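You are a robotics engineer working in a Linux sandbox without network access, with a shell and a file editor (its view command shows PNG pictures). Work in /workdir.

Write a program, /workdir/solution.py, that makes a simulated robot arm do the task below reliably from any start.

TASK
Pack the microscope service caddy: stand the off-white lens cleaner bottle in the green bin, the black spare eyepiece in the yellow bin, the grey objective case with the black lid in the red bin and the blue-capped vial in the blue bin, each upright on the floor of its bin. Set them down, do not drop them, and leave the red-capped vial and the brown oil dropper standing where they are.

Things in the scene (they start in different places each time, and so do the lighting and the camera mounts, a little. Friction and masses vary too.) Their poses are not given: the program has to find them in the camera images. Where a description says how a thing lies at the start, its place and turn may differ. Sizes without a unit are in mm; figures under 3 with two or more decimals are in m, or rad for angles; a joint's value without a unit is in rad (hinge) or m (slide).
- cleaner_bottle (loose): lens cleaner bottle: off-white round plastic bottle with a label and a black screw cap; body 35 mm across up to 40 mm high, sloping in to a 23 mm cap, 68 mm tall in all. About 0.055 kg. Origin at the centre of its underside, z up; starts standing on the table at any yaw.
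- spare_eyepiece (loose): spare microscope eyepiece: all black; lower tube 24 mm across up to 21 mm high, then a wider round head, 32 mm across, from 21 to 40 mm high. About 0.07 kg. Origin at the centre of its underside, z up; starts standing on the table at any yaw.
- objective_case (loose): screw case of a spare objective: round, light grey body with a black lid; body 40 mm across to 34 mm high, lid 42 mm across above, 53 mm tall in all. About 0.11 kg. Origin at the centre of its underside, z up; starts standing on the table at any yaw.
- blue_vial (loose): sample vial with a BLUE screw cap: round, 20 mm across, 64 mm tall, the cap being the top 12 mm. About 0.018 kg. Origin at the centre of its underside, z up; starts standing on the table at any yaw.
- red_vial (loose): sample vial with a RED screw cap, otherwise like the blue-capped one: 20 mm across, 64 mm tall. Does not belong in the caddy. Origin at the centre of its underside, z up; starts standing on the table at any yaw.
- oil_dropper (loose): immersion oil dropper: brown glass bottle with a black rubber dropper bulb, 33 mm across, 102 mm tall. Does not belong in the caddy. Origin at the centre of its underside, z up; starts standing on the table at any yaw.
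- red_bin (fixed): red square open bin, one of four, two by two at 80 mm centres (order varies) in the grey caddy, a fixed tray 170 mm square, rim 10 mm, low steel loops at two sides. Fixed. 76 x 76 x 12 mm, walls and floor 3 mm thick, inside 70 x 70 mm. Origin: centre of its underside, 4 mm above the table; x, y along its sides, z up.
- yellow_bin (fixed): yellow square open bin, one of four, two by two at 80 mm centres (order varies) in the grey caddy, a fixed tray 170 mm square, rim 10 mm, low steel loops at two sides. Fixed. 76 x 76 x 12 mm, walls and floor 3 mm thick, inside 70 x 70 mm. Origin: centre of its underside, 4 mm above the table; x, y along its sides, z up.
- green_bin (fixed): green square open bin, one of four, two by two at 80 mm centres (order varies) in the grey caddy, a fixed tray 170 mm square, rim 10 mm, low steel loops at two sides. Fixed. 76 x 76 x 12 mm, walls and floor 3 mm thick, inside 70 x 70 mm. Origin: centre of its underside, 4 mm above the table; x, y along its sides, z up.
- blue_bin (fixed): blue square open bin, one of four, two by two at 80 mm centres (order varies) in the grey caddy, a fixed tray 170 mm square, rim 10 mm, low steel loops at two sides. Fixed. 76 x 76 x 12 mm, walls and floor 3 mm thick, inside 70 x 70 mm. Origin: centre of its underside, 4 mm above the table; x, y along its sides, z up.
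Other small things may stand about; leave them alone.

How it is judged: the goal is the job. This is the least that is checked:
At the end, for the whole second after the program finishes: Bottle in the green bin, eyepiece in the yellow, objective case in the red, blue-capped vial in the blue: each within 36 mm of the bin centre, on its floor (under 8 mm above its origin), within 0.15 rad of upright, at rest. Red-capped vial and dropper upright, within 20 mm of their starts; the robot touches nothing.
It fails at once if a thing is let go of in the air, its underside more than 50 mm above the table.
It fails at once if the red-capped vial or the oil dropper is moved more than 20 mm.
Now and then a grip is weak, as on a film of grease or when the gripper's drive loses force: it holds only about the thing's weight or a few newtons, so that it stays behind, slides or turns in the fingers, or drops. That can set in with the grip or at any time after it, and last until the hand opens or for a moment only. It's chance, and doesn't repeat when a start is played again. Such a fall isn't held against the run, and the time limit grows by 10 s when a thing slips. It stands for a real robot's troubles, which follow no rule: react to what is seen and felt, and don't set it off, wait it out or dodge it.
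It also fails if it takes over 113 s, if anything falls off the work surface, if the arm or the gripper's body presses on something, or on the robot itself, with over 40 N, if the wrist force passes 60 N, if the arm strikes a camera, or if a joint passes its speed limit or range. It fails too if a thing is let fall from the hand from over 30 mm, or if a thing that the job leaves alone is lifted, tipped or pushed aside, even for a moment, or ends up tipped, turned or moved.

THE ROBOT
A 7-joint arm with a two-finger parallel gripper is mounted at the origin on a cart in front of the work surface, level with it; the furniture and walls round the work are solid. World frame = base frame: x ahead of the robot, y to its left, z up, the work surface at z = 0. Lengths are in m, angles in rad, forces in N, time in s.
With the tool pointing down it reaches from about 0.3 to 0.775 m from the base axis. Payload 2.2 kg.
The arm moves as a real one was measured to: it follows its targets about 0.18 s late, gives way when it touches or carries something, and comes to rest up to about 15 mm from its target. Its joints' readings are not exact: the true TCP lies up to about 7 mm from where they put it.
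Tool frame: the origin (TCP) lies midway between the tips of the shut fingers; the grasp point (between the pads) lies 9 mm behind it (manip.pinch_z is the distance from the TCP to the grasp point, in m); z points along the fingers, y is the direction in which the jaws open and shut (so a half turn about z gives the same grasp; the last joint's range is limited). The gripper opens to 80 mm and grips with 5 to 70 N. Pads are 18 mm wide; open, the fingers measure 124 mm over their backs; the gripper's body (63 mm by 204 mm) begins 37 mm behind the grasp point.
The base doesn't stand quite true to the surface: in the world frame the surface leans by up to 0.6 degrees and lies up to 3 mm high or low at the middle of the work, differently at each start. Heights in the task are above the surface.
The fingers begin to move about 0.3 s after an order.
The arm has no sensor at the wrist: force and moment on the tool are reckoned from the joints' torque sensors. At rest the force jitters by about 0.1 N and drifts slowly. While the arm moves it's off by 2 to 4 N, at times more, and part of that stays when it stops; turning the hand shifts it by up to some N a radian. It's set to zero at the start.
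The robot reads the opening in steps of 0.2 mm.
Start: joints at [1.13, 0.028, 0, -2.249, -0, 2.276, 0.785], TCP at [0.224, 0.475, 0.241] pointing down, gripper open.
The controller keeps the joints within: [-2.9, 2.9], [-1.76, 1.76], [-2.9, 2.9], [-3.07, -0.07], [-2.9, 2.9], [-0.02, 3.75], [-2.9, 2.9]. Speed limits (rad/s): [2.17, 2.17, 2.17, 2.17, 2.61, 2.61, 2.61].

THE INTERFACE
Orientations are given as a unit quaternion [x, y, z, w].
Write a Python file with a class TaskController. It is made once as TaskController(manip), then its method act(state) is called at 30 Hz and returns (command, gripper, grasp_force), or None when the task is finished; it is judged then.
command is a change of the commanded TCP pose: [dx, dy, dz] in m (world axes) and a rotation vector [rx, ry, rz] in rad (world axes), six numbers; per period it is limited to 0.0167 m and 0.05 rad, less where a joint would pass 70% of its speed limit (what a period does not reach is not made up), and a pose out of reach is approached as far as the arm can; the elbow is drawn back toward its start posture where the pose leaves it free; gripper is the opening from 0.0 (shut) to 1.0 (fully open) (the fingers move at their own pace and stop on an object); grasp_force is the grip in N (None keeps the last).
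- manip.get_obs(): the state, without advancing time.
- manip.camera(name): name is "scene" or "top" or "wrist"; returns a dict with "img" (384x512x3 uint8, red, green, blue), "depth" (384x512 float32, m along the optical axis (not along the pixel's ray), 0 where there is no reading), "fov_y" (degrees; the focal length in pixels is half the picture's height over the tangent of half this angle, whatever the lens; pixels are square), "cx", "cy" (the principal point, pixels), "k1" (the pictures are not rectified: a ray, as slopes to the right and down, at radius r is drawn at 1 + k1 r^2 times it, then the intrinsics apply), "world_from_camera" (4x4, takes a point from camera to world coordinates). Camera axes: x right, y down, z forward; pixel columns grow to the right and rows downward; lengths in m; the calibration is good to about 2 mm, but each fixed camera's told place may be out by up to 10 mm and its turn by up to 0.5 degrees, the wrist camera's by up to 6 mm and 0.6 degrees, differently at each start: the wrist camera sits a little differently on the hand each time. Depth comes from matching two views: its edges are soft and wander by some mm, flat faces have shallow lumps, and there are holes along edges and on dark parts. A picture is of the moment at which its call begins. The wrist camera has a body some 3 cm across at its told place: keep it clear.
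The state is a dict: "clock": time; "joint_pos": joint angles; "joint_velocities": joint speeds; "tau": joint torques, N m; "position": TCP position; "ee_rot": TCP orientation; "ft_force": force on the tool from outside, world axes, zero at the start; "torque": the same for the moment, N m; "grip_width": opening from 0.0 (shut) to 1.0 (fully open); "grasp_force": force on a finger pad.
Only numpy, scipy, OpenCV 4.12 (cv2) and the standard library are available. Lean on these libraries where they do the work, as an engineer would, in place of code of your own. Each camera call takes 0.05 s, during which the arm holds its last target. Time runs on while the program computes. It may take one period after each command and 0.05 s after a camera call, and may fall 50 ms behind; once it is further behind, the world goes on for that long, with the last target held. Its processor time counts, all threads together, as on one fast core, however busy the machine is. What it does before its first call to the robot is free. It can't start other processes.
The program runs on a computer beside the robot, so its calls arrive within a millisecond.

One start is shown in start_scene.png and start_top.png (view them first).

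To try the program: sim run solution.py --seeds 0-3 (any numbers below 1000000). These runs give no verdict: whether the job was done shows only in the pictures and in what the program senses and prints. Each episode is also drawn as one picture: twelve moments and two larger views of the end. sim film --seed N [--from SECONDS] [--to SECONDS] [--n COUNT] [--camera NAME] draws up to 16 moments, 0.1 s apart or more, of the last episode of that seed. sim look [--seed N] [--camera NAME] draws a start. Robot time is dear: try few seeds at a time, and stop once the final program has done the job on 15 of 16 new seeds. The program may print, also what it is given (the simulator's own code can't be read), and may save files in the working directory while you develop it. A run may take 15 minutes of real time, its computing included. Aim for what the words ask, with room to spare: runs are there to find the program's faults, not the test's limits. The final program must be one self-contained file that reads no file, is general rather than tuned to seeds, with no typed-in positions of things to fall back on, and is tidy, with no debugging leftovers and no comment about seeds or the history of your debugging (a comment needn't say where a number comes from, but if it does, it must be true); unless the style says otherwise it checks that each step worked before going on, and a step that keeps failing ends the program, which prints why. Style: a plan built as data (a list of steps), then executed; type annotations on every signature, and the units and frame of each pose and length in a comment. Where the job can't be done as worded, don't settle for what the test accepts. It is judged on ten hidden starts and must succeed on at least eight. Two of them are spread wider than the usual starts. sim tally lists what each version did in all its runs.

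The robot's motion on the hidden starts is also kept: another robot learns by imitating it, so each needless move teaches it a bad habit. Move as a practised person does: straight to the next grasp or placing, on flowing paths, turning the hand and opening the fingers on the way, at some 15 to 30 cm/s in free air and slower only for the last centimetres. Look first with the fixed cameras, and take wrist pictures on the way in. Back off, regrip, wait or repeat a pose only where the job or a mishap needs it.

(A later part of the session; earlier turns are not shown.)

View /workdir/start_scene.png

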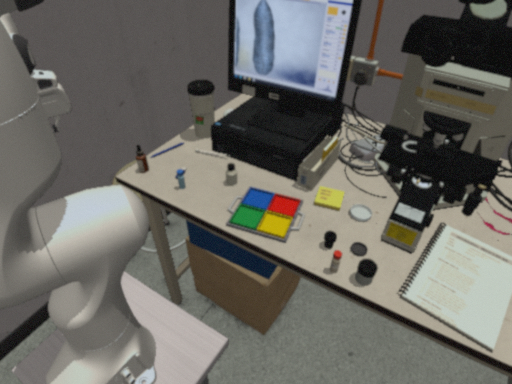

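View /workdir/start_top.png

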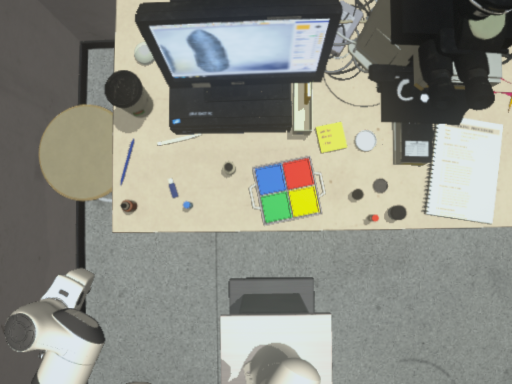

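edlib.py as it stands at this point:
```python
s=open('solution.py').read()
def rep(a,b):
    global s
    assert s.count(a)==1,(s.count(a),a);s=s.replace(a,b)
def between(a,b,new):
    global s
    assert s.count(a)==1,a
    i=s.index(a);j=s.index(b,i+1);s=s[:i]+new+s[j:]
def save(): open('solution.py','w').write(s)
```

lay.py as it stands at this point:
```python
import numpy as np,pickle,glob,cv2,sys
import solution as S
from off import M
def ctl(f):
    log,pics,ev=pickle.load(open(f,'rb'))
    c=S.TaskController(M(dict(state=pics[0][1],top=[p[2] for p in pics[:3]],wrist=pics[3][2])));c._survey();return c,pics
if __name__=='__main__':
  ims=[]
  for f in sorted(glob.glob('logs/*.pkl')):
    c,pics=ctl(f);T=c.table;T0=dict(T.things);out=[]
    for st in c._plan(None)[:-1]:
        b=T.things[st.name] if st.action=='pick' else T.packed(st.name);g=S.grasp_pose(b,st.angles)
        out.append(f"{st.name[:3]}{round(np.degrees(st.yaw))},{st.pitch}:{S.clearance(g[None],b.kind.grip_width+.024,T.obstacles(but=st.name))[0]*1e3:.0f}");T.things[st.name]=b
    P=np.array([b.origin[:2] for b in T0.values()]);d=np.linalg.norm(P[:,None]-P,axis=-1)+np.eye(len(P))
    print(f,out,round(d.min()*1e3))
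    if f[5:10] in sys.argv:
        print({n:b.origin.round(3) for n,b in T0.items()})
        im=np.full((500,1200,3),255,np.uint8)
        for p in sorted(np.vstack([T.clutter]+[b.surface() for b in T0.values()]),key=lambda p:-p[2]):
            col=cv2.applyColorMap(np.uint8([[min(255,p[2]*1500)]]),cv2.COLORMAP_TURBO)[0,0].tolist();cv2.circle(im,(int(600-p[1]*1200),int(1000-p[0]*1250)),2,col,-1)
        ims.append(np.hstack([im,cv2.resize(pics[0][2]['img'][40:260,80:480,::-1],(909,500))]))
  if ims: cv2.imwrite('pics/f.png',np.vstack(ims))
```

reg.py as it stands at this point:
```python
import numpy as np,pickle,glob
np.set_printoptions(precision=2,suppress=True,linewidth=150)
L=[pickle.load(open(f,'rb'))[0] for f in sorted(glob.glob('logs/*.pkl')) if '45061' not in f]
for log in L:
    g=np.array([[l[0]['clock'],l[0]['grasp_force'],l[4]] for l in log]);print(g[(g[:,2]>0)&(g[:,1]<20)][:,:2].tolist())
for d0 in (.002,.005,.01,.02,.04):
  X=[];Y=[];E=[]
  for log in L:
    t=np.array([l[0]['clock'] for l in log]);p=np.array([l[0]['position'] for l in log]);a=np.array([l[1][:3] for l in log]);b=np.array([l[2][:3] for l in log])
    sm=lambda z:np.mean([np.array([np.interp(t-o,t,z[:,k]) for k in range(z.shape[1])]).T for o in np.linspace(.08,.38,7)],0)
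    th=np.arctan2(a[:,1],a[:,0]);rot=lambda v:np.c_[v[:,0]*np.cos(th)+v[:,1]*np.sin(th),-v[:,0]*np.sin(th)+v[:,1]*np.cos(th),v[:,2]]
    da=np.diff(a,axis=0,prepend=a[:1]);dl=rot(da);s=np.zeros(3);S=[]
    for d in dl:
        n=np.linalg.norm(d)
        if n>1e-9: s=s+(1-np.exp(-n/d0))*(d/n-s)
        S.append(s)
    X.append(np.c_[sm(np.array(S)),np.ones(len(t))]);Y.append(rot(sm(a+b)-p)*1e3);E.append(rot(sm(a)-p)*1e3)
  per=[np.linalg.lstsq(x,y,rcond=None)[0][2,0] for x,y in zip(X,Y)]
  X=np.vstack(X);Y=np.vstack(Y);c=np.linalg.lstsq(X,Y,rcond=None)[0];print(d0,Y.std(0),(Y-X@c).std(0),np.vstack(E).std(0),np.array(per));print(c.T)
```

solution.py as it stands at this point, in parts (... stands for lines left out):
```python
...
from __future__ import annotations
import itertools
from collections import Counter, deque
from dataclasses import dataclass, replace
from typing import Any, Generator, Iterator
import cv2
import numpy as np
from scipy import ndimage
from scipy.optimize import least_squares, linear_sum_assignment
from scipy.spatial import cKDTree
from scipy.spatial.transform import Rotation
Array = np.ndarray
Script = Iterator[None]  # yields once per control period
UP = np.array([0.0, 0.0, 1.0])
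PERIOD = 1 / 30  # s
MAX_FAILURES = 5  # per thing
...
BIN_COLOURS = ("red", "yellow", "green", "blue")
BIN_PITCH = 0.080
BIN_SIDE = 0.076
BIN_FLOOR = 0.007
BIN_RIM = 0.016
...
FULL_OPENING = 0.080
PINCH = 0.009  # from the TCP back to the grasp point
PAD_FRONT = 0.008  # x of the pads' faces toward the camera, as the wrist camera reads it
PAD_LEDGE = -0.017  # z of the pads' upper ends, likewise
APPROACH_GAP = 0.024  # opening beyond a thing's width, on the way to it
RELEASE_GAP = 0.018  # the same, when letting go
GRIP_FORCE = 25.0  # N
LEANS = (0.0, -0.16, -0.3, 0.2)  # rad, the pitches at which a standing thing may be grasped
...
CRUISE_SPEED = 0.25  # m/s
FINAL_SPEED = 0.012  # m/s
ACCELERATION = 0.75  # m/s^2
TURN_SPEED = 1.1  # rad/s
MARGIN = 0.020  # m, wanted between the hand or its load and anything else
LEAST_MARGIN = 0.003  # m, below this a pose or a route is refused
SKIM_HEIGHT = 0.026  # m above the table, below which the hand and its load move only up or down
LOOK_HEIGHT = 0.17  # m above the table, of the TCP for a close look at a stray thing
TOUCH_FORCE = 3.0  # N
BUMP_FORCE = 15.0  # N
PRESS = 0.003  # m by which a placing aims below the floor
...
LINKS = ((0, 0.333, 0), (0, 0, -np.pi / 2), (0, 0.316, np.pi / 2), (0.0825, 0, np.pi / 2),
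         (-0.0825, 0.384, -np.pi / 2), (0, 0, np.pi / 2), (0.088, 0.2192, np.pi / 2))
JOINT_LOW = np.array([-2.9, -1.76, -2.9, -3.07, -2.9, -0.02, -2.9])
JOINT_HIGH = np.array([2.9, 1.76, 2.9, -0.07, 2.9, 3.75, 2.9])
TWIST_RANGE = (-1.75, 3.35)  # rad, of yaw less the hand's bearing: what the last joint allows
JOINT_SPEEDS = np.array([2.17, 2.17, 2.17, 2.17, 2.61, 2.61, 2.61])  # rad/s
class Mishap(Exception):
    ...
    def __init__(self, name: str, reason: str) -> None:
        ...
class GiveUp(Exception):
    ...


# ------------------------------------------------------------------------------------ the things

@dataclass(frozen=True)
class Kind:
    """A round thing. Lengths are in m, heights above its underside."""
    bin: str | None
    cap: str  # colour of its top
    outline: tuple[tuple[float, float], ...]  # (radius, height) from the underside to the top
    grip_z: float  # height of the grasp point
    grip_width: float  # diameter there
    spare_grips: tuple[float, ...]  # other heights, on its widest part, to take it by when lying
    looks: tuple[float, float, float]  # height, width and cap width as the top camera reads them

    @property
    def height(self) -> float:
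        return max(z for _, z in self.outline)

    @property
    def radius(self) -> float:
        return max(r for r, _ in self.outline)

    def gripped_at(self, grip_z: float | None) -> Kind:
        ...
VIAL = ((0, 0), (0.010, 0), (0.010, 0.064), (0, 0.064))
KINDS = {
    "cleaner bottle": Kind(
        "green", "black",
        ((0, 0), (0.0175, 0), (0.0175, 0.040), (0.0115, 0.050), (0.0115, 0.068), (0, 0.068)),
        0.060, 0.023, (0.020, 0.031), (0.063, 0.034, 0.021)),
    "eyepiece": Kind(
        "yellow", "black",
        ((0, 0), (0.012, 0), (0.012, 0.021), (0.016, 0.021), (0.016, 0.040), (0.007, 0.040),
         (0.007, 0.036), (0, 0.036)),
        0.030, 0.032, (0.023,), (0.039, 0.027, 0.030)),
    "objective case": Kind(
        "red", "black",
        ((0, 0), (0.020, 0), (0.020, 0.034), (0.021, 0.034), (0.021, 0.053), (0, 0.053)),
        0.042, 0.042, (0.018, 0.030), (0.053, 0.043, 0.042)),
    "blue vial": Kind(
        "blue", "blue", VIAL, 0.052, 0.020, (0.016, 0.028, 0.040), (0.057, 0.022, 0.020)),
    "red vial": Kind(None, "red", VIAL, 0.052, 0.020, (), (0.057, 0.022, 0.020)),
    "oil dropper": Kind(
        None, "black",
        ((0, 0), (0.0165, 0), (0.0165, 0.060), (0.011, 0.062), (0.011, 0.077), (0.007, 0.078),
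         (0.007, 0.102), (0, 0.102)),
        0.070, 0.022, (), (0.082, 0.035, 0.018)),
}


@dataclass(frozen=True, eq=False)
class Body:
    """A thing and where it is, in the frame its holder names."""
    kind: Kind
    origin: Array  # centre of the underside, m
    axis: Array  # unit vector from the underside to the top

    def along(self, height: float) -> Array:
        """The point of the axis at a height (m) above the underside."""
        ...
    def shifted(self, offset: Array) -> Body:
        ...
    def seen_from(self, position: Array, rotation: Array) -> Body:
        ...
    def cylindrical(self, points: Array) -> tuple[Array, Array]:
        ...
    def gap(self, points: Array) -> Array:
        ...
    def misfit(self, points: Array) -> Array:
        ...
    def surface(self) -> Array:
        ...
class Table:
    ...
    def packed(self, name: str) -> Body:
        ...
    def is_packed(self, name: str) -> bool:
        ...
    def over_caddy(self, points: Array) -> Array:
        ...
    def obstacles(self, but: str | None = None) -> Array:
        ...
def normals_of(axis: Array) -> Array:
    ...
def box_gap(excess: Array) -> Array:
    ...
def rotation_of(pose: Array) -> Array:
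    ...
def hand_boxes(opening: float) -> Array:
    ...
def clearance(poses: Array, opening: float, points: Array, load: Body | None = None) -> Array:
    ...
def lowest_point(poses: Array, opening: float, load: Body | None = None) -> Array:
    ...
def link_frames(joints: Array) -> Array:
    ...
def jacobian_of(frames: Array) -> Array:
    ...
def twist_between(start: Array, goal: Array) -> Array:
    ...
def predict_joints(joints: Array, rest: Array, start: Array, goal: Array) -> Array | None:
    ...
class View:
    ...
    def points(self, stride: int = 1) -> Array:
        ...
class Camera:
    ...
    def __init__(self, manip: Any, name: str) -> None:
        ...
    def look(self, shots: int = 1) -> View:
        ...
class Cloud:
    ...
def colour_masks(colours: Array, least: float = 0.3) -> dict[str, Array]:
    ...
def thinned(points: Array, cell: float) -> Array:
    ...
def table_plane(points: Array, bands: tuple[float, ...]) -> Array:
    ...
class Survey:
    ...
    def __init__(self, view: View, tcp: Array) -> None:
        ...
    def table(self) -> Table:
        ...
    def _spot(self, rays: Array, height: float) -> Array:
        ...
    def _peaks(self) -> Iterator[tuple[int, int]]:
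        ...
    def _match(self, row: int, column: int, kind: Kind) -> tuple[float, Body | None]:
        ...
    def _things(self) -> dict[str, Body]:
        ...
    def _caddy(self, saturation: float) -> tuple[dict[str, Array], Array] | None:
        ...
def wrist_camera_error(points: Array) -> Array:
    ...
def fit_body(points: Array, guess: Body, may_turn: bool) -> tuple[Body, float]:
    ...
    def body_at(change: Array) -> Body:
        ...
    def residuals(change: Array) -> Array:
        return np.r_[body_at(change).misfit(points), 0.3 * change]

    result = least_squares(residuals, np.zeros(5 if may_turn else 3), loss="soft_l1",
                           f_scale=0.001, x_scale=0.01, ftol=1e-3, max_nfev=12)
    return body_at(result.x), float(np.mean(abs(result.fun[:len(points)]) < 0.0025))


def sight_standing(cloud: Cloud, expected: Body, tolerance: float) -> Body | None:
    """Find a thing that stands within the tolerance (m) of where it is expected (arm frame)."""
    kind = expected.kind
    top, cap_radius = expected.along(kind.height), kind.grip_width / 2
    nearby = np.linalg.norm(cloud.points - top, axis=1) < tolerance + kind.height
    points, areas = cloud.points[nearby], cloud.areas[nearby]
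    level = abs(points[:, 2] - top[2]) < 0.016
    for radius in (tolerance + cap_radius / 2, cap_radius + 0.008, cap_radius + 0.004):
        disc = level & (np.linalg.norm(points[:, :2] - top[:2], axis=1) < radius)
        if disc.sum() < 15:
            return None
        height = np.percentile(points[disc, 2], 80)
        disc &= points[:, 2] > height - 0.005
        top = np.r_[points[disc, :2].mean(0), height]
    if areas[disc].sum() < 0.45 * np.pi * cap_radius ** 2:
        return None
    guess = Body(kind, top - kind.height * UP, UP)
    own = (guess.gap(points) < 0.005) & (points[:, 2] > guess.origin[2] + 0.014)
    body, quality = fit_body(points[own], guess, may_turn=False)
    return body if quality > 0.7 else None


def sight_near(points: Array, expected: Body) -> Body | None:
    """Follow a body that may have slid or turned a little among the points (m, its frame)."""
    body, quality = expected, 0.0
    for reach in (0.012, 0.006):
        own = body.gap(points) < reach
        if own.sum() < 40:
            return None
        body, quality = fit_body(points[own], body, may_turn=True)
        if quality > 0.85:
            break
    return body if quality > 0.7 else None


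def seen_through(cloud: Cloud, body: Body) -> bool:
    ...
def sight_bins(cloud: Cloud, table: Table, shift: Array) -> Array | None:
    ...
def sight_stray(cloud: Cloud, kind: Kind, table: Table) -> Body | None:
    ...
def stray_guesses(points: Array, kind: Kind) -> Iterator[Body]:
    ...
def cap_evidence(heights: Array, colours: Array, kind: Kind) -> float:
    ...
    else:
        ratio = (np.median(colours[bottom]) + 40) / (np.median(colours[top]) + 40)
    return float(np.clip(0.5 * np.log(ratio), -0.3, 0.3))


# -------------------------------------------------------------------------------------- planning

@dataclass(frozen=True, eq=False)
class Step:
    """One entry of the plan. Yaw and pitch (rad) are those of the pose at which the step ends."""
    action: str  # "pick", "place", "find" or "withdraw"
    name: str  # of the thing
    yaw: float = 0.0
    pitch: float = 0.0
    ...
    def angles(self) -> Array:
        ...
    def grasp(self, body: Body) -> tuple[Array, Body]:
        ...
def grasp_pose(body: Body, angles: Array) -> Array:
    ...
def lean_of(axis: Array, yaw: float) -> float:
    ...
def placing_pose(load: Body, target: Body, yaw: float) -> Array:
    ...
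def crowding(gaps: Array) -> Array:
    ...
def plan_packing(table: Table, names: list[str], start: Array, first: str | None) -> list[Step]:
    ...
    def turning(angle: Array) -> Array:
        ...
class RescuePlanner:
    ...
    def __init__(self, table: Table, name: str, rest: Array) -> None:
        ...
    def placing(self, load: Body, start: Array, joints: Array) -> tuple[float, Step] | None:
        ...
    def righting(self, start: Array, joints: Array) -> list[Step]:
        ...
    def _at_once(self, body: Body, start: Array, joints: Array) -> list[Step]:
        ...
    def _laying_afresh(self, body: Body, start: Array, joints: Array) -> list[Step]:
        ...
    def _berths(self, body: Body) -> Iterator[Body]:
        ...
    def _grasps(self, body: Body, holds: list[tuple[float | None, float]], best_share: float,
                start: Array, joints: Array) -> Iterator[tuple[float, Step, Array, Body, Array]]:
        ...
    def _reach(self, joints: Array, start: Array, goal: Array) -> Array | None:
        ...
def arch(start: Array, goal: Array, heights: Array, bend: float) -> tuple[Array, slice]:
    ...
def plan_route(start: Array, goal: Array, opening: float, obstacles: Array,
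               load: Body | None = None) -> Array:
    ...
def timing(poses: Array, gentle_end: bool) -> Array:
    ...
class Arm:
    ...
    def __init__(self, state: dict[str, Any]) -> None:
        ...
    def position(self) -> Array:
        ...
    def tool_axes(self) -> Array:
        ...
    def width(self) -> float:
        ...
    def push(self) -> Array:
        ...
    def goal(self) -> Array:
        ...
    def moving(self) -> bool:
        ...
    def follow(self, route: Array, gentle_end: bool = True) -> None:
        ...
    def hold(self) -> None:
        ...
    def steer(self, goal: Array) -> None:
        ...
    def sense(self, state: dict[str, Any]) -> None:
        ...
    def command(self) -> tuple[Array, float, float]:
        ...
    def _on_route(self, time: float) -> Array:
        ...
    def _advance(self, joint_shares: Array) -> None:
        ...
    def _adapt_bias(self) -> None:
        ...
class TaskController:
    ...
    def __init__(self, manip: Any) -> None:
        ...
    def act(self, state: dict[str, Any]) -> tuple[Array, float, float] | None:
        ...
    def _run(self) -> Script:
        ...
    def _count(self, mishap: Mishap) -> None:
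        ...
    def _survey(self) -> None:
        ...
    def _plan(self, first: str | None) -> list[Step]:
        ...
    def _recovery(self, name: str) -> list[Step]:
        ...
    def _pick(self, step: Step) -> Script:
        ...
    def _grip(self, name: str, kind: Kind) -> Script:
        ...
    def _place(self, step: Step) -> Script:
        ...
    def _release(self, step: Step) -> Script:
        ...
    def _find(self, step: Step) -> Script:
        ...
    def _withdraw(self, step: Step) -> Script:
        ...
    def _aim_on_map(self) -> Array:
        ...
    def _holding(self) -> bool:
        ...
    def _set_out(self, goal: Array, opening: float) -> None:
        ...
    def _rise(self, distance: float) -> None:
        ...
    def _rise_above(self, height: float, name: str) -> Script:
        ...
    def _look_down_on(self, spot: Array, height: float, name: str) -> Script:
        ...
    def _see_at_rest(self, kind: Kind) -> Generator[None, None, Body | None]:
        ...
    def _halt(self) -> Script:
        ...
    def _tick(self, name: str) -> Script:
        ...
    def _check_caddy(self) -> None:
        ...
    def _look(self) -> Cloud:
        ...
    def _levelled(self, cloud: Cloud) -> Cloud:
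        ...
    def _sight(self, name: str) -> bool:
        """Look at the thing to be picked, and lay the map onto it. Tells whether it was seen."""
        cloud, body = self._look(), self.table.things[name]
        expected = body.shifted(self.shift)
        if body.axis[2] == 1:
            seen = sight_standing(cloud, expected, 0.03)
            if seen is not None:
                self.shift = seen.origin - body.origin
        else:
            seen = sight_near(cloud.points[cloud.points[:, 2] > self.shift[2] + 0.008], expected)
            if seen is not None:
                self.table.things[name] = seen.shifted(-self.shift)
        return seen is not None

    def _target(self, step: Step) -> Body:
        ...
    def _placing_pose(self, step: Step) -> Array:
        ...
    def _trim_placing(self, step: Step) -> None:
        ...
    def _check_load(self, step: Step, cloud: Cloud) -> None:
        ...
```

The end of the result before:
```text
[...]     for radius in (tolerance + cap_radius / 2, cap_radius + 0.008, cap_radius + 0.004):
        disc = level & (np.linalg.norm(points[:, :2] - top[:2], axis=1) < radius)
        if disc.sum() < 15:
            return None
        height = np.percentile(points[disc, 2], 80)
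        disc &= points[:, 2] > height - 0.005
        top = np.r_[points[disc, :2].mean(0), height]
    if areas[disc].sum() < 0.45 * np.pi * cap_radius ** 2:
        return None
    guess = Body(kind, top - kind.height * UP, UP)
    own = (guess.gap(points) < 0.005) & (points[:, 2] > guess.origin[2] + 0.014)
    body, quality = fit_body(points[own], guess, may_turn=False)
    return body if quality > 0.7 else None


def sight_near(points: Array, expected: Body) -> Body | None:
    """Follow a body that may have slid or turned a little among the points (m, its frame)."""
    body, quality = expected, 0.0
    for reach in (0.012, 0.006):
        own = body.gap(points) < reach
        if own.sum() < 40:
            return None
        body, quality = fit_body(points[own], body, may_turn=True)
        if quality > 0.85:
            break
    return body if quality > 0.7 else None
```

```bash
cd /workdir; cp solution.py old.py; cat > ed11.py <<'E'
from edlib import *
between("def sight_standing(","def sight_near(",'''def sight_standing(cloud: Cloud, expected: Body, tolerance: float) -> Body | None:
    """Find a thing that stands within the tolerance (m) of where it is expected (arm frame).

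    Of the level patches near by, the one most like its top in place and size starts the fit.
    """
    kind = expected.kind
    wanted, radius = expected.along(kind.height), kind.grip_width / 2
    level = (abs(cloud.points - wanted) < [tolerance + 2 * radius] * 2 + [0.016]).all(1)
    points, areas = cloud.points[level], cloud.areas[level]
    best, least = None, np.inf
    for top in thinned(points[np.hypot(*(points - wanted)[:, :2].T) < tolerance], 0.012):
        for reach in (radius + 0.004, radius + 0.004, radius + 0.008):
            offset = points - top
            patch = (np.hypot(offset[:, 0], offset[:, 1]) < reach) & (abs(offset[:, 2]) < 0.005)
            top = points[patch].mean(0) if patch.any() else top
        size = areas[patch].sum() / (np.pi * radius ** 2)
        cost = (((top - wanted) / [0.012, 0.012, 0.006]) ** 2).sum() + ((size - 1) / 0.2) ** 2
        if size > 0.45 and np.hypot(*(top - wanted)[:2]) < tolerance and cost < least:
            best, least = top, cost
    if best is None:
        return None
    guess = Body(kind, best - kind.height * UP, UP)
    own = (guess.gap(cloud.points) < 0.005) & (cloud.points[:, 2] > guess.origin[2] + 0.014)
    body, quality = fit_body(cloud.points[own], guess, may_turn=False)
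    return body if quality > 0.7 else None


''')
rep("seen = sight_standing(cloud, expected, 0.03)","seen = sight_standing(cloud, expected, 0.033)")
between('VIAL = (','@dataclass(frozen=True, eq=False)\nclass Body','''VIAL = Kind(
    bin=None, cap="red", grip_z=0.052, grip_width=0.020, spare_grips=(0.016, 0.028, 0.040),
    outline=((0, 0), (0.010, 0), (0.010, 0.064), (0, 0.064)),
    looks=(0.057, 0.022, 0.020))
KINDS = {
    "cleaner bottle": Kind(
        bin="green", cap="black", grip_z=0.060, grip_width=0.023, spare_grips=(0.020, 0.031),
        outline=((0, 0), (0.0175, 0), (0.0175, 0.040), (0.0115, 0.050), (0.0115, 0.068),
                 (0, 0.068)),
        looks=(0.063, 0.034, 0.021)),
    "eyepiece": Kind(
        bin="yellow", cap="black", grip_z=0.030, grip_width=0.032, spare_grips=(0.023,),
        outline=((0, 0), (0.012, 0), (0.012, 0.021), (0.016, 0.021), (0.016, 0.040),
                 (0.007, 0.040), (0.007, 0.036), (0, 0.036)),
        looks=(0.039, 0.027, 0.030)),
    "objective case": Kind(
        bin="red", cap="black", grip_z=0.042, grip_width=0.042, spare_grips=(0.018, 0.030),
        outline=((0, 0), (0.020, 0), (0.020, 0.034), (0.021, 0.034), (0.021, 0.053), (0, 0.053)),
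        looks=(0.053, 0.043, 0.042)),
    "blue vial": replace(VIAL, bin="blue", cap="blue"),
    "red vial": VIAL,
    "oil dropper": Kind(
        bin=None, cap="black",
        outline=((0, 0), (0.0165, 0), (0.0165, 0.060), (0.011, 0.062), (0.011, 0.077),
                 (0.007, 0.078), (0.007, 0.102), (0, 0.102)),
        looks=(0.082, 0.035, 0.018)),
}


''')
between("    bin: str | None\n","    @property\n    def height",'''    bin: str | None  # colour of its bin; None if it is to be left alone
    cap: str  # colour of its top
    outline: tuple[tuple[float, float], ...]  # (radius, height) from the underside to the top
    looks: tuple[float, float, float]  # height, width and cap width as the top camera reads them
    grip_z: float = 0.0  # height of the grasp point
    grip_width: float = 0.0  # diameter there
    spare_grips: tuple[float, ...] = ()  # other heights, on its widest part, to take it when lying

''')
rep("in the frame its holder names.","in the frame that is stated where it is used.")
save()
E
python3 ed11.py; cat > off4.py <<'E'
import pickle,glob,numpy as np,time,collections
import solution as S, old
from lay import ctl
rng=np.random.default_rng(0);res=collections.Counter();E=[];TT=[]
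for f in sorted(glob.glob('logs/*.pkl')):
    try: c,pics=ctl(f);log,_,ev=pickle.load(open(f,'rb'))
    except Exception: continue
    for e in ev:
        w=e.split()
        if w[1]!='sight' or 'True' not in e: continue
        t=float(w[0]);name=e.split('sight ')[1].split(' True')[0];n,o,cam=min(pics,key=lambda p:abs(p[1]['clock']-t))
        sh=min(log,key=lambda l:abs(l[0]['clock']-t))[5];c.manip.d.update(wrist=cam,state=o);cl=c._look();b=c.table.things[name].shifted(sh)
        for k in range(6):
            a=rng.uniform(0,6.3);g=b.shifted(np.r_[np.cos(a)*.024,np.sin(a)*.024,rng.uniform(-.009,.009)]*(k>0))
            for nm,m in (('new',S),('old',old)):
                t0=time.time();r=m.sight_standing(cl,g,.033 if nm=='new' else .03)
                if nm=='new': TT.append(time.time()-t0)
                d=None if r is None else np.linalg.norm(r.origin-b.origin);res[nm,k>0,'none' if r is None else 'ok' if d<.004 else 'wrong']+=1
                if nm=='new' and d is not None: E.append(d)
print(sorted(res.items()),np.percentile(E,[50,95,100]),np.percentile(TT,[50,100]))
E
OMP_NUM_THREADS=1 python3 off4.py; sed -n '/^def seen_through/,/^class Arm/p' solution.py
```

```text
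[(('new', False, 'ok'), 126), (('new', True, 'ok'), 630), (('old', False, 'ok'), 126), (('old', True, 'ok'), 629), (('old', True, 'wrong'), 1)] [0.0014 0.0025 0.0034] [0.0099 0.0173]
def seen_through(cloud: Cloud, body: Body) -> bool:
    """Whether the camera looks clean through the place where the body (arm frame) should be."""
    core = body.along(body.kind.height - 0.01) - cloud.eye
    rays = cloud.points - cloud.eye
    ranges = np.linalg.norm(rays, axis=1)
    through = np.linalg.norm(np.cross(rays, core), axis=1) < 0.007 * ranges
    return bool(through.sum() > 20 and np.mean(ranges[through] > np.linalg.norm(core)) > 0.9)


def sight_bins(cloud: Cloud, table: Table, shift: Array) -> Array | None:
    """The shift (m) from the map to the arm frame that lays the bins' colours on their squares."""
    points = cloud.points - shift
    low = points[:, 2] < BIN_RIM + 0.008
    masks = colour_masks(cloud.colours[low])
    offsets = np.vstack([points[low][masks[colour]] - table.bins[colour] for colour in BIN_COLOURS])
    offsets[:, :2] = offsets[:, :2] @ table.caddy_axes
    offsets = offsets[(abs(offsets[:, :2]) < BIN_SIDE / 2 + 0.02).all(1)]
    if len(offsets) < 500:
        return None
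    trials = np.arange(-0.02, 0.0201, 0.0005)
    slide = []
    for across in np.sort(offsets[:, :2], axis=0).T:
        covered = (np.searchsorted(across, trials + BIN_SIDE / 2)
                   - np.searchsorted(across, trials - BIN_SIDE / 2))
        best = trials[covered >= 0.995 * covered.max()]
        if np.ptp(best) > 0.008:
            return None
        slide.append(best.mean())
    floor = (abs(offsets[:, :2] - slide) < 0.028).all(1)
    return shift + np.r_[table.caddy_axes @ slide, np.median(offsets[floor, 2])]


def sight_stray(cloud: Cloud, kind: Kind, table: Table) -> Body | None:
    """Find a thing, standing or lying, among what the map does not explain (all map frame)."""
    points = cloud.points
    new = ((points[:, 2] > np.where(table.over_caddy(points), BIN_RIM + 0.003, 0.013))
           & (points[:, 2] < 0.1))
    new[new] = np.isinf(cKDTree(table.clutter).query(points[new], distance_upper_bound=0.018)[0])
    for body in table.things.values():
        new[new] = body.gap(points[new]) > 0.007
    if new.sum() < 30:
        return None
    points, colours, areas = points[new], cloud.colours[new], cloud.areas[new]
    cells = ((points[:, :2] - points[:, :2].min(0)) / 0.004).astype(int)
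    cover = np.zeros(cells.max(0) + 1)
    np.add.at(cover, tuple(cells.T), areas)
    labels = ndimage.label(cover > 0.3 * 0.004 ** 2)[0][tuple(cells.T)]
    best, best_score = None, 0.75
    for label in np.unique(labels[labels > 0]):
        own = labels == label
        share = areas[own].sum() / (2 * kind.radius * kind.height)
        if not 0.2 < share < 1.6:
            continue
        for guess in stray_guesses(points[own], kind):
            body, quality = fit_body(points[own], guess, may_turn=guess.axis[2] < 1)
            heights = body.cylindrical(points[own])[1]
            lowest = body.surface()[:, 2].min()
            whole = body.axis[2] > 0.8 or np.ptp(heights) > 0.8 * kind.height
            score = quality + cap_evidence(heights, colours[own], kind)
            if whole and -0.005 < lowest < BIN_RIM + 0.005 and score > best_score:
                best, best_score = body, score
    return replace(best, axis=UP) if best is not None and best.axis[2] > 0.99 else best


def stray_guesses(points: Array, kind: Kind) -> Iterator[Body]:
    """Ways in which a thing might stand or lie so as to give the points (m, map frame)."""
    summit = np.percentile(points[:, 2], 95)
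    if summit > kind.height - 0.006:
        top = np.r_[points[points[:, 2] > summit - 0.005, :2].mean(0), summit]
        yield Body(kind, top - kind.height * UP, UP)
        yield Body(kind, top - kind.height * UP, np.array([0.02, 0, np.sqrt(1 - 0.02 ** 2)]))
    middle = np.r_[points[:, :2].mean(0), summit - kind.radius]
    for direction in np.linalg.svd(points[:, :2] - middle[:2], full_matrices=False)[2]:
        for sign in (-1, 1):
            axis = np.r_[sign * direction, 0]
            yield Body(kind, middle - kind.height / 2 * axis, axis)


def cap_evidence(heights: Array, colours: Array, kind: Kind) -> float:
    """Up to +-0.3: how much more the top end than the bottom end has the colour of the cap."""
    top, bottom = heights > 0.85 * kind.height, heights < 0.4 * kind.height
    if top.sum() < 10 or bottom.sum() < 10:
        return 0.0
    if kind.cap == "blue":
        ratio = np.median(colours[:, 2][top] / (colours[:, 0][top] + 10)) / np.median(
            colours[:, 2][bottom] / (colours[:, 0][bottom] + 10))
    else:
        ratio = (np.median(colours[bottom]) + 40) / (np.median(colours[top]) + 40)
    return float(np.clip(0.5 * np.log(ratio), -0.3, 0.3))


# -------------------------------------------------------------------------------------- planning

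@dataclass(frozen=True, eq=False)
class Step:
    """One entry of the plan. Yaw and pitch (rad) are those of the pose at which the step ends."""
    action: str  # "pick", "place", "find" or "withdraw"
    name: str  # of the thing
    yaw: float = 0.0
    pitch: float = 0.0
    rise: float = 0.0  # pick: m by which the grasp point lies above the axis of a lying thing
    grip_z: float | None = None  # pick: m from the underside to the grasp point, if not as usual
    gap: float = APPROACH_GAP  # pick: m by which the opening exceeds the thing's width
    lying: Body | None = None  # place: how to lay the thing (map frame), if not into its bin

    @property
    def angles(self) -> Array:
        return np.array([self.yaw, self.pitch])

    def grasp(self, body: Body) -> tuple[Array, Body]:
        """The pose at which this step picks the body (same frame), and the body as gripped."""
        body = replace(body, kind=body.kind.gripped_at(self.grip_z))
        return grasp_pose(body, self.angles) + np.r_[self.rise * UP, 0, 0], body


def grasp_pose(body: Body, angles: Array) -> Array:
    """The pose at which the pads close on the body, in the frame that the body is given in.

    angles is (yaw, pitch) in rad, or an array of such pairs for as many poses.
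    """
    pose = np.concatenate([np.zeros(angles.shape[:-1] + (3,)), angles], axis=-1)
    pose[..., :3] = body.along(body.kind.grip_z) + PINCH * rotation_of(pose)[..., 2]
    return pose


def lean_of(axis: Array, yaw: float) -> float:
    """The angle (rad) by which an axis leans from the vertical toward the heading yaw (rad)."""
    return float(np.arctan2(axis[0] * np.cos(yaw) + axis[1] * np.sin(yaw), axis[2]))


def placing_pose(load: Body, target: Body, yaw: float) -> Array:
    """The pose, in the target's frame, that brings the load (tool frame) onto the target."""
    pitch = lean_of(target.axis, yaw) - np.arctan2(load.axis[0], -load.axis[2])
    pose = np.r_[target.origin, yaw, pitch if abs(pitch) > 0.05 else 0.0]
    pose[:3] -= rotation_of(pose) @ load.origin
    return pose


def crowding(gaps: Array) -> Array:
    """The cost, in m of travel, of clearances (m) below the margin."""
    return 4 * (np.maximum(MARGIN + 0.004 - gaps, 0) / MARGIN) ** 3


def plan_packing(table: Table, names: list[str], start: Array, first: str | None) -> list[Step]:
    """Steps that pack the standing things from the start pose (map frame).

    The order and the hand's angles are those with the least travel, turning and crowding. The
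    hand leans only where it would be crowded upright, and keeps its lean while it carries.
    """
    angles = np.array(list(itertools.product(np.radians(np.arange(-150, 221, 10)), LEANS)))
    yaws, pitches = angles.T
    sites = {("pick", name): table.things[name] for name in names}
    sites.update({("place", name): table.packed(name) for name in names})
    fixed = np.vstack([table.clutter] + [body.surface() for name, body in table.things.items()
                                         if name not in names])
    surfaces = {site: body.surface() for site, body in sites.items()}
    gaps, strain = {}, {}
    for site, body in sites.items():
        poses = grasp_pose(body, angles)
        opening = body.kind.grip_width + (APPROACH_GAP if site[0] == "pick" else RELEASE_GAP)
        gaps[site] = {other: clearance(poses, opening, points)
                      for other, points in [(None, fixed), *surfaces.items()]
                      if other is None or other[1] != site[1]}
        twist = yaws - np.arctan2(body.origin[1], body.origin[0])
        strain[site] = np.where((twist > TWIST_RANGE[0]) & (twist < TWIST_RANGE[1]),
                                0.005 * twist ** 2 + 0.3 * abs(pitches), np.inf)

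    def turning(angle: Array) -> Array:
        return 0.02 * abs(angle) + 0.03 * angle ** 2

    moves = {"pick": turning(yaws[:, None] - yaws)}
    moves["place"] = np.where(pitches[:, None] == pitches, moves["pick"], np.inf)
    best, least = [], np.inf
    for order in itertools.permutations(names):
        if first is not None and order[0] != first:
            continue
        visits = [(action, name) for name in order for action in ("pick", "place")]
        cost, place, came_from = turning(yaws - start[3]), start[:2], []
        for index, site in enumerate(visits):
            done = order[:index // 2]
            present = [None] + [("place" if name in done else "pick", name)
                                for name in names if name != site[1]]
            options = cost + moves[site[0]]
            came_from.append(options.argmin(1))
            cost = (options.min(1) + np.linalg.norm(sites[site].origin[:2] - place) + strain[site]
                    + crowding(np.min([gaps[site][other] for other in present], axis=0)))
            place = sites[site].origin[:2]
        if cost.min() < least:
            best, least, choice = [], cost.min(), cost.argmin()
            for site, earlier in zip(visits[::-1], came_from[::-1]):
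                best.insert(0, Step(*site, *angles[choice]))
                choice = earlier[choice]
    return best


class RescuePlanner:
    """Plans for a thing that has toppled, or turned in the fingers (map frame).

    A lying thing is grasped with the hand aslant one way and stood up with the hand aslant the
    other way. Where it lies badly for that, it is first laid down afresh.
    """

    def __init__(self, table: Table, name: str, rest: Array) -> None:
        """rest is the posture (rad) that the elbow is drawn to."""
        self.table, self.name, self.rest = table, name, rest
        self.obstacles = table.obstacles(but=name)
        self.low_obstacles = np.vstack([self.obstacles, table.ground[table.ground[:, 2] > 0.004]])

    def placing(self, load: Body, start: Array, joints: Array) -> tuple[float, Step] | None:
        """The cost and the step of the best way to stand the load (tool frame) in its bin."""
        yaws = start[3] + np.radians(np.arange(-195, 196, 15))
        poses = np.array([placing_pose(load, self.table.packed(self.name), yaw) for yaw in yaws])
        opening = load.kind.grip_width + RELEASE_GAP
        gaps = np.minimum(clearance(poses, opening, self.obstacles),
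                          lowest_point(poses, opening) - BIN_RIM + 0.004)
        costs = crowding(gaps) + 0.1 * abs(yaws - start[3])
        for index in np.argsort(costs):
            if gaps[index] > 0.008 and self._reach(joints, start, poses[index]) is not None:
                return costs[index], Step("place", self.name, *poses[index, 3:])
        return None

    def righting(self, start: Array, joints: Array) -> list[Step]:
        """Steps from the start pose and joints (rad) toward standing the toppled thing up."""
        body = self.table.things[self.name]
        steps = self._at_once(body, start, joints) or self._laying_afresh(body, start, joints)
        if not steps:
            raise GiveUp(f"{self.name}: it lies where the hand cannot stand it up")
        return steps

    def _at_once(self, body: Body, start: Array, joints: Array) -> list[Step]:
        """The steps that take the lying body to its bin in one go, if there are any."""
        best, least = [], np.inf
        holds = [(None, share) for share in (0.2, 0.3, 0.4, 0.5, 0.6, 1.0)]
        for cost, pick, pose, load, there in self._grasps(body, holds, 0.45, start, joints):
            if cost + 0.3 > least:
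                break
            placing = self.placing(load, pose, there)
            if placing is not None and cost + placing[0] < least:
                best, least = [pick, placing[1]], cost + placing[0]
        return best

    def _laying_afresh(self, body: Body, start: Array, joints: Array) -> list[Step]:
        """The steps that move the lying body to where it can be stood up in one go, if any."""
        holds = [(None, share) for share in (-0.2, 0.0, 0.2, 0.4, 0.5)]
        holds += itertools.product(body.kind.spare_grips, (-0.2, 0.0, 0.2))
        grasps = list(itertools.islice(self._grasps(body, holds, 0.0, start, joints), 4))
        for target in self._berths(body):
            swing = np.angle((target.axis[:2] @ [1, 1j]) / (body.axis[:2] @ [1, 1j]))
            for (_, pick, pose, load, there), turns in itertools.product(grasps, (0, 1, -1)):
                goal = placing_pose(load, target, pose[3] + swing + turns * 2 * np.pi)
                opening = load.kind.grip_width + RELEASE_GAP
                if (abs(goal[3] - pose[3]) > 4.5 or lowest_point(goal[None], opening)[0] < -0.002
                        or clearance(goal[None], opening, self.obstacles)[0] < 0.012):
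                    continue
                after = self._reach(there, pose, goal)
                if after is None:
                    continue
                if self._at_once(target, goal, after):
                    return [pick, Step("place", self.name, *goal[3:], lying=target),
                            Step("find", self.name)]
                break
        return []

    def _berths(self, body: Body) -> Iterator[Body]:
        """Ways to lay the body on bare table, the roomiest and nearest places first."""
        ground, kind = self.table.ground, body.kind
        bare = thinned(ground[abs(ground[:, 2]) < 0.004] * [1, 1, 0], 0.01)
        spots = thinned(bare, 0.02)
        if not len(spots):
            return
        near, far = (cKDTree(bare).query_ball_point(spots, radius, return_length=True)
                     * 0.01 ** 2 / (np.pi * radius ** 2) for radius in (0.05, 0.08))  # bare shares
        free = (near > 0.8) & (cKDTree(self.low_obstacles[:, :2]).query(spots[:, :2])[0] > 0.045)
        room = cKDTree(self.obstacles[:, :2]).query(spots[:, :2])[0]
        costs = np.linalg.norm(spots - body.origin, axis=1) - 3 * np.minimum(room, 0.14) - 0.5 * far
        spots, costs = spots[free], costs[free]
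        for _ in range(min(3, len(spots))):
            spot = spots[costs.argmin()]
            costs[np.linalg.norm(spots - spot, axis=1) < 0.05] += 1
            for turn in np.radians([0, 45, -45, 90, -90]):
                heading = np.arctan2(spot[1], spot[0]) + turn
                axis = np.array([np.cos(heading), np.sin(heading), 0])
                yield Body(kind, spot + kind.radius * UP - kind.height / 2 * axis, axis)

    def _grasps(self, body: Body, holds: list[tuple[float | None, float]], best_share: float,
                start: Array, joints: Array) -> Iterator[tuple[float, Step, Array, Body, Array]]:
        """Cost, step, pose, load (tool frame) and joints (rad) of each grasp, cheapest first.

        A hold is a Step's grip_z and the share of the body's lean that the hand takes on.
        """
        heading = np.arctan2(body.axis[1], body.axis[0])
        yaws = [yaw for yaw in heading + np.pi * np.arange(-2, 3) if abs(yaw - start[3]) < 4.5]
        gaps, rises = (APPROACH_GAP, 0.014), np.array([0.0, 0.003, 0.005, 0.007])
        near = self.low_obstacles[body.gap(self.low_obstacles) < 0.11]
        options = []
        for yaw, (grip_z, share) in itertools.product(yaws, holds):
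            lean = lean_of(body.axis, yaw)
            if abs(share * lean) > 1.0:
                continue
            effort = ((share - best_share) * lean) ** 2 + 0.1 * abs(yaw - start[3])
            variants = []
            for gap in gaps:
                step = Step("pick", self.name, yaw, share * lean, 0.0, grip_z, gap)
                pose, gripped = step.grasp(body)
                poses = pose + np.outer(rises, np.r_[UP, 0, 0])
                opening = gripped.kind.grip_width + gap
                room = clearance(poses, opening, self.obstacles)
                footing = np.minimum(clearance(poses, opening, near), lowest_point(poses, opening))
                costs = (effort + 40 * rises + 20 * (APPROACH_GAP - gap) + crowding(room)
                         + 200 * np.maximum(0.004 - footing, 0))
                variants += [(cost, replace(step, rise=rise)) for cost, rise, fits in
                             zip(costs, rises, (room > 0.005) & (footing > -0.002)) if fits]
            options += sorted(variants, key=lambda option: option[0])[:1]
        for cost, step in sorted(options, key=lambda option: option[0]):
            pose, gripped = step.grasp(body)
            there = self._reach(joints, start, pose)
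            if there is not None:
                yield cost, step, pose, gripped.seen_from(pose[:3], rotation_of(pose)), there

    def _reach(self, joints: Array, start: Array, goal: Array) -> Array | None:
        """The joints (rad) at the goal pose, if the arm gets there with its wrist clear."""
        joints = predict_joints(joints, self.rest, start, goal)
        if joints is None:
            return None
        wrist = link_frames(joints)[4, :3, 3]
        room = min(wrist[2], np.linalg.norm(self.obstacles - wrist, axis=1).min())
        return joints if room > 0.1 and abs(joints[2]) < 0.9 else None


def arch(start: Array, goal: Array, heights: Array, bend: float) -> tuple[Array, slice]:
    """Poses that rise from the start, arch over and come straight down to the goal.

    heights holds the z (m) at which the arch leaves and rejoins the vertical, and bend is how
    much higher (m) its corners lie. Also returns which of the poses are the arch proper.
    """
    leave, join = np.r_[start[:2], heights[0]], np.r_[goal[:2], heights[1]]
    corner_in = join + bend * UP
    from_above = heights[0] <= start[2] and start[2] > corner_in[2] - bend / 2
    corner_out = leave if from_above else leave + bend * UP
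    span = corner_in - corner_out
    cut = span * min(0.5, 0.09 / max(np.linalg.norm(span), 1e-6))
    t = np.linspace(0, 1, 20)[:, None]
    curves = [(1 - t) ** 2 * a + 2 * t * (1 - t) * b + t ** 2 * c for a, b, c in
              ((leave, corner_out, corner_out + cut), (corner_in - cut, corner_in, join))]
    points = np.vstack([start[:3], *curves, goal[:3]])
    travelled = np.r_[0, np.cumsum(np.linalg.norm(np.diff(points, axis=0), axis=1) + 1e-9)]
    marks = np.linspace(0, travelled[-1], int(travelled[-1] / 0.002) + 3)
    share = np.clip((marks - travelled[1]) / (travelled[-2] - travelled[1]), 0, 1)
    turned = (share * share * (3 - 2 * share))[:, None] * (goal[3:] - start[3:])
    poses = np.c_[np.array([np.interp(marks, travelled, column) for column in points.T]).T,
                  start[3:] + turned]
    first, last = np.searchsorted(marks, travelled[[1, -2]])
    return poses, slice(min(first, len(marks) - 1), last + 1)


def plan_route(start: Array, goal: Array, opening: float, obstacles: Array,
               load: Body | None = None) -> Array:
    """The poses (map frame) of the lowest arch that keeps the hand and its load clear."""
    if np.hypot(*(goal - start)[:2]) < 0.008 and abs(goal - start)[3:].max() < 0.1:
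        return np.linspace(start, goal, 30)
    ends = np.array([start, goal])
    heights = ends[:, 2] + np.maximum(SKIM_HEIGHT - lowest_point(ends, opening, load), 0)
    best, widest = None, -np.inf
    while heights.max() < 0.3:
        poses, proper = arch(start, goal, heights, 0.035 if load is None else 0.028)
        probes = poses[proper][np.linspace(0, len(poses[proper]) - 1, 24).astype(int)]
        gaps = np.minimum(clearance(probes, opening, obstacles, load),
                          lowest_point(probes, opening, load) - SKIM_HEIGHT + MARGIN + 0.001)
        if gaps.min() > widest + 0.002 or gaps.min() >= MARGIN:
            best, widest = poses, gaps.min()
        if widest >= MARGIN:
            break
        lack = MARGIN - gaps.reshape(2, -1).min(1)
        heights = heights + np.where(lack > 0, np.clip(lack + 0.001, 0.006, 0.025), 0)
    if widest < LEAST_MARGIN:
        raise GiveUp("there is no clear route for the hand")
    return best


def timing(poses: Array, gentle_end: bool) -> Array:
    """The times (s) at which to pass the poses, within the limits of speed and acceleration."""
    moves = np.diff(poses[:, :3], axis=0)
    lengths = np.linalg.norm(moves, axis=1) + 1e-9
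    turns = np.linalg.norm(np.diff(poses[:, 3:], axis=0), axis=1) + 1e-9
    bends = np.linalg.norm(np.diff(moves / lengths[:, None], axis=0), axis=1)
    curvature = ndimage.uniform_filter1d(np.r_[bends, 0] / lengths, 5) + 1e-6
    travelled = np.cumsum(lengths) - lengths / 2
    left = lengths.sum() - travelled
    limit = np.minimum.reduce([np.full(len(lengths), CRUISE_SPEED), TURN_SPEED * lengths / turns,
                               np.sqrt(ACCELERATION / abs(curvature)),
                               np.sqrt(2 * ACCELERATION * np.minimum(travelled, left))])
    if gentle_end:
        limit = np.minimum(limit, FINAL_SPEED + 3.5 * left)
    apart = abs(travelled[:, None] - travelled)
    speed = np.sqrt(limit ** 2 + 2 * ACCELERATION * apart).min(1)
    return np.r_[0, np.cumsum(lengths / speed)]


# ---------------------------------------------------------------------------------------- motion

class Arm:
```

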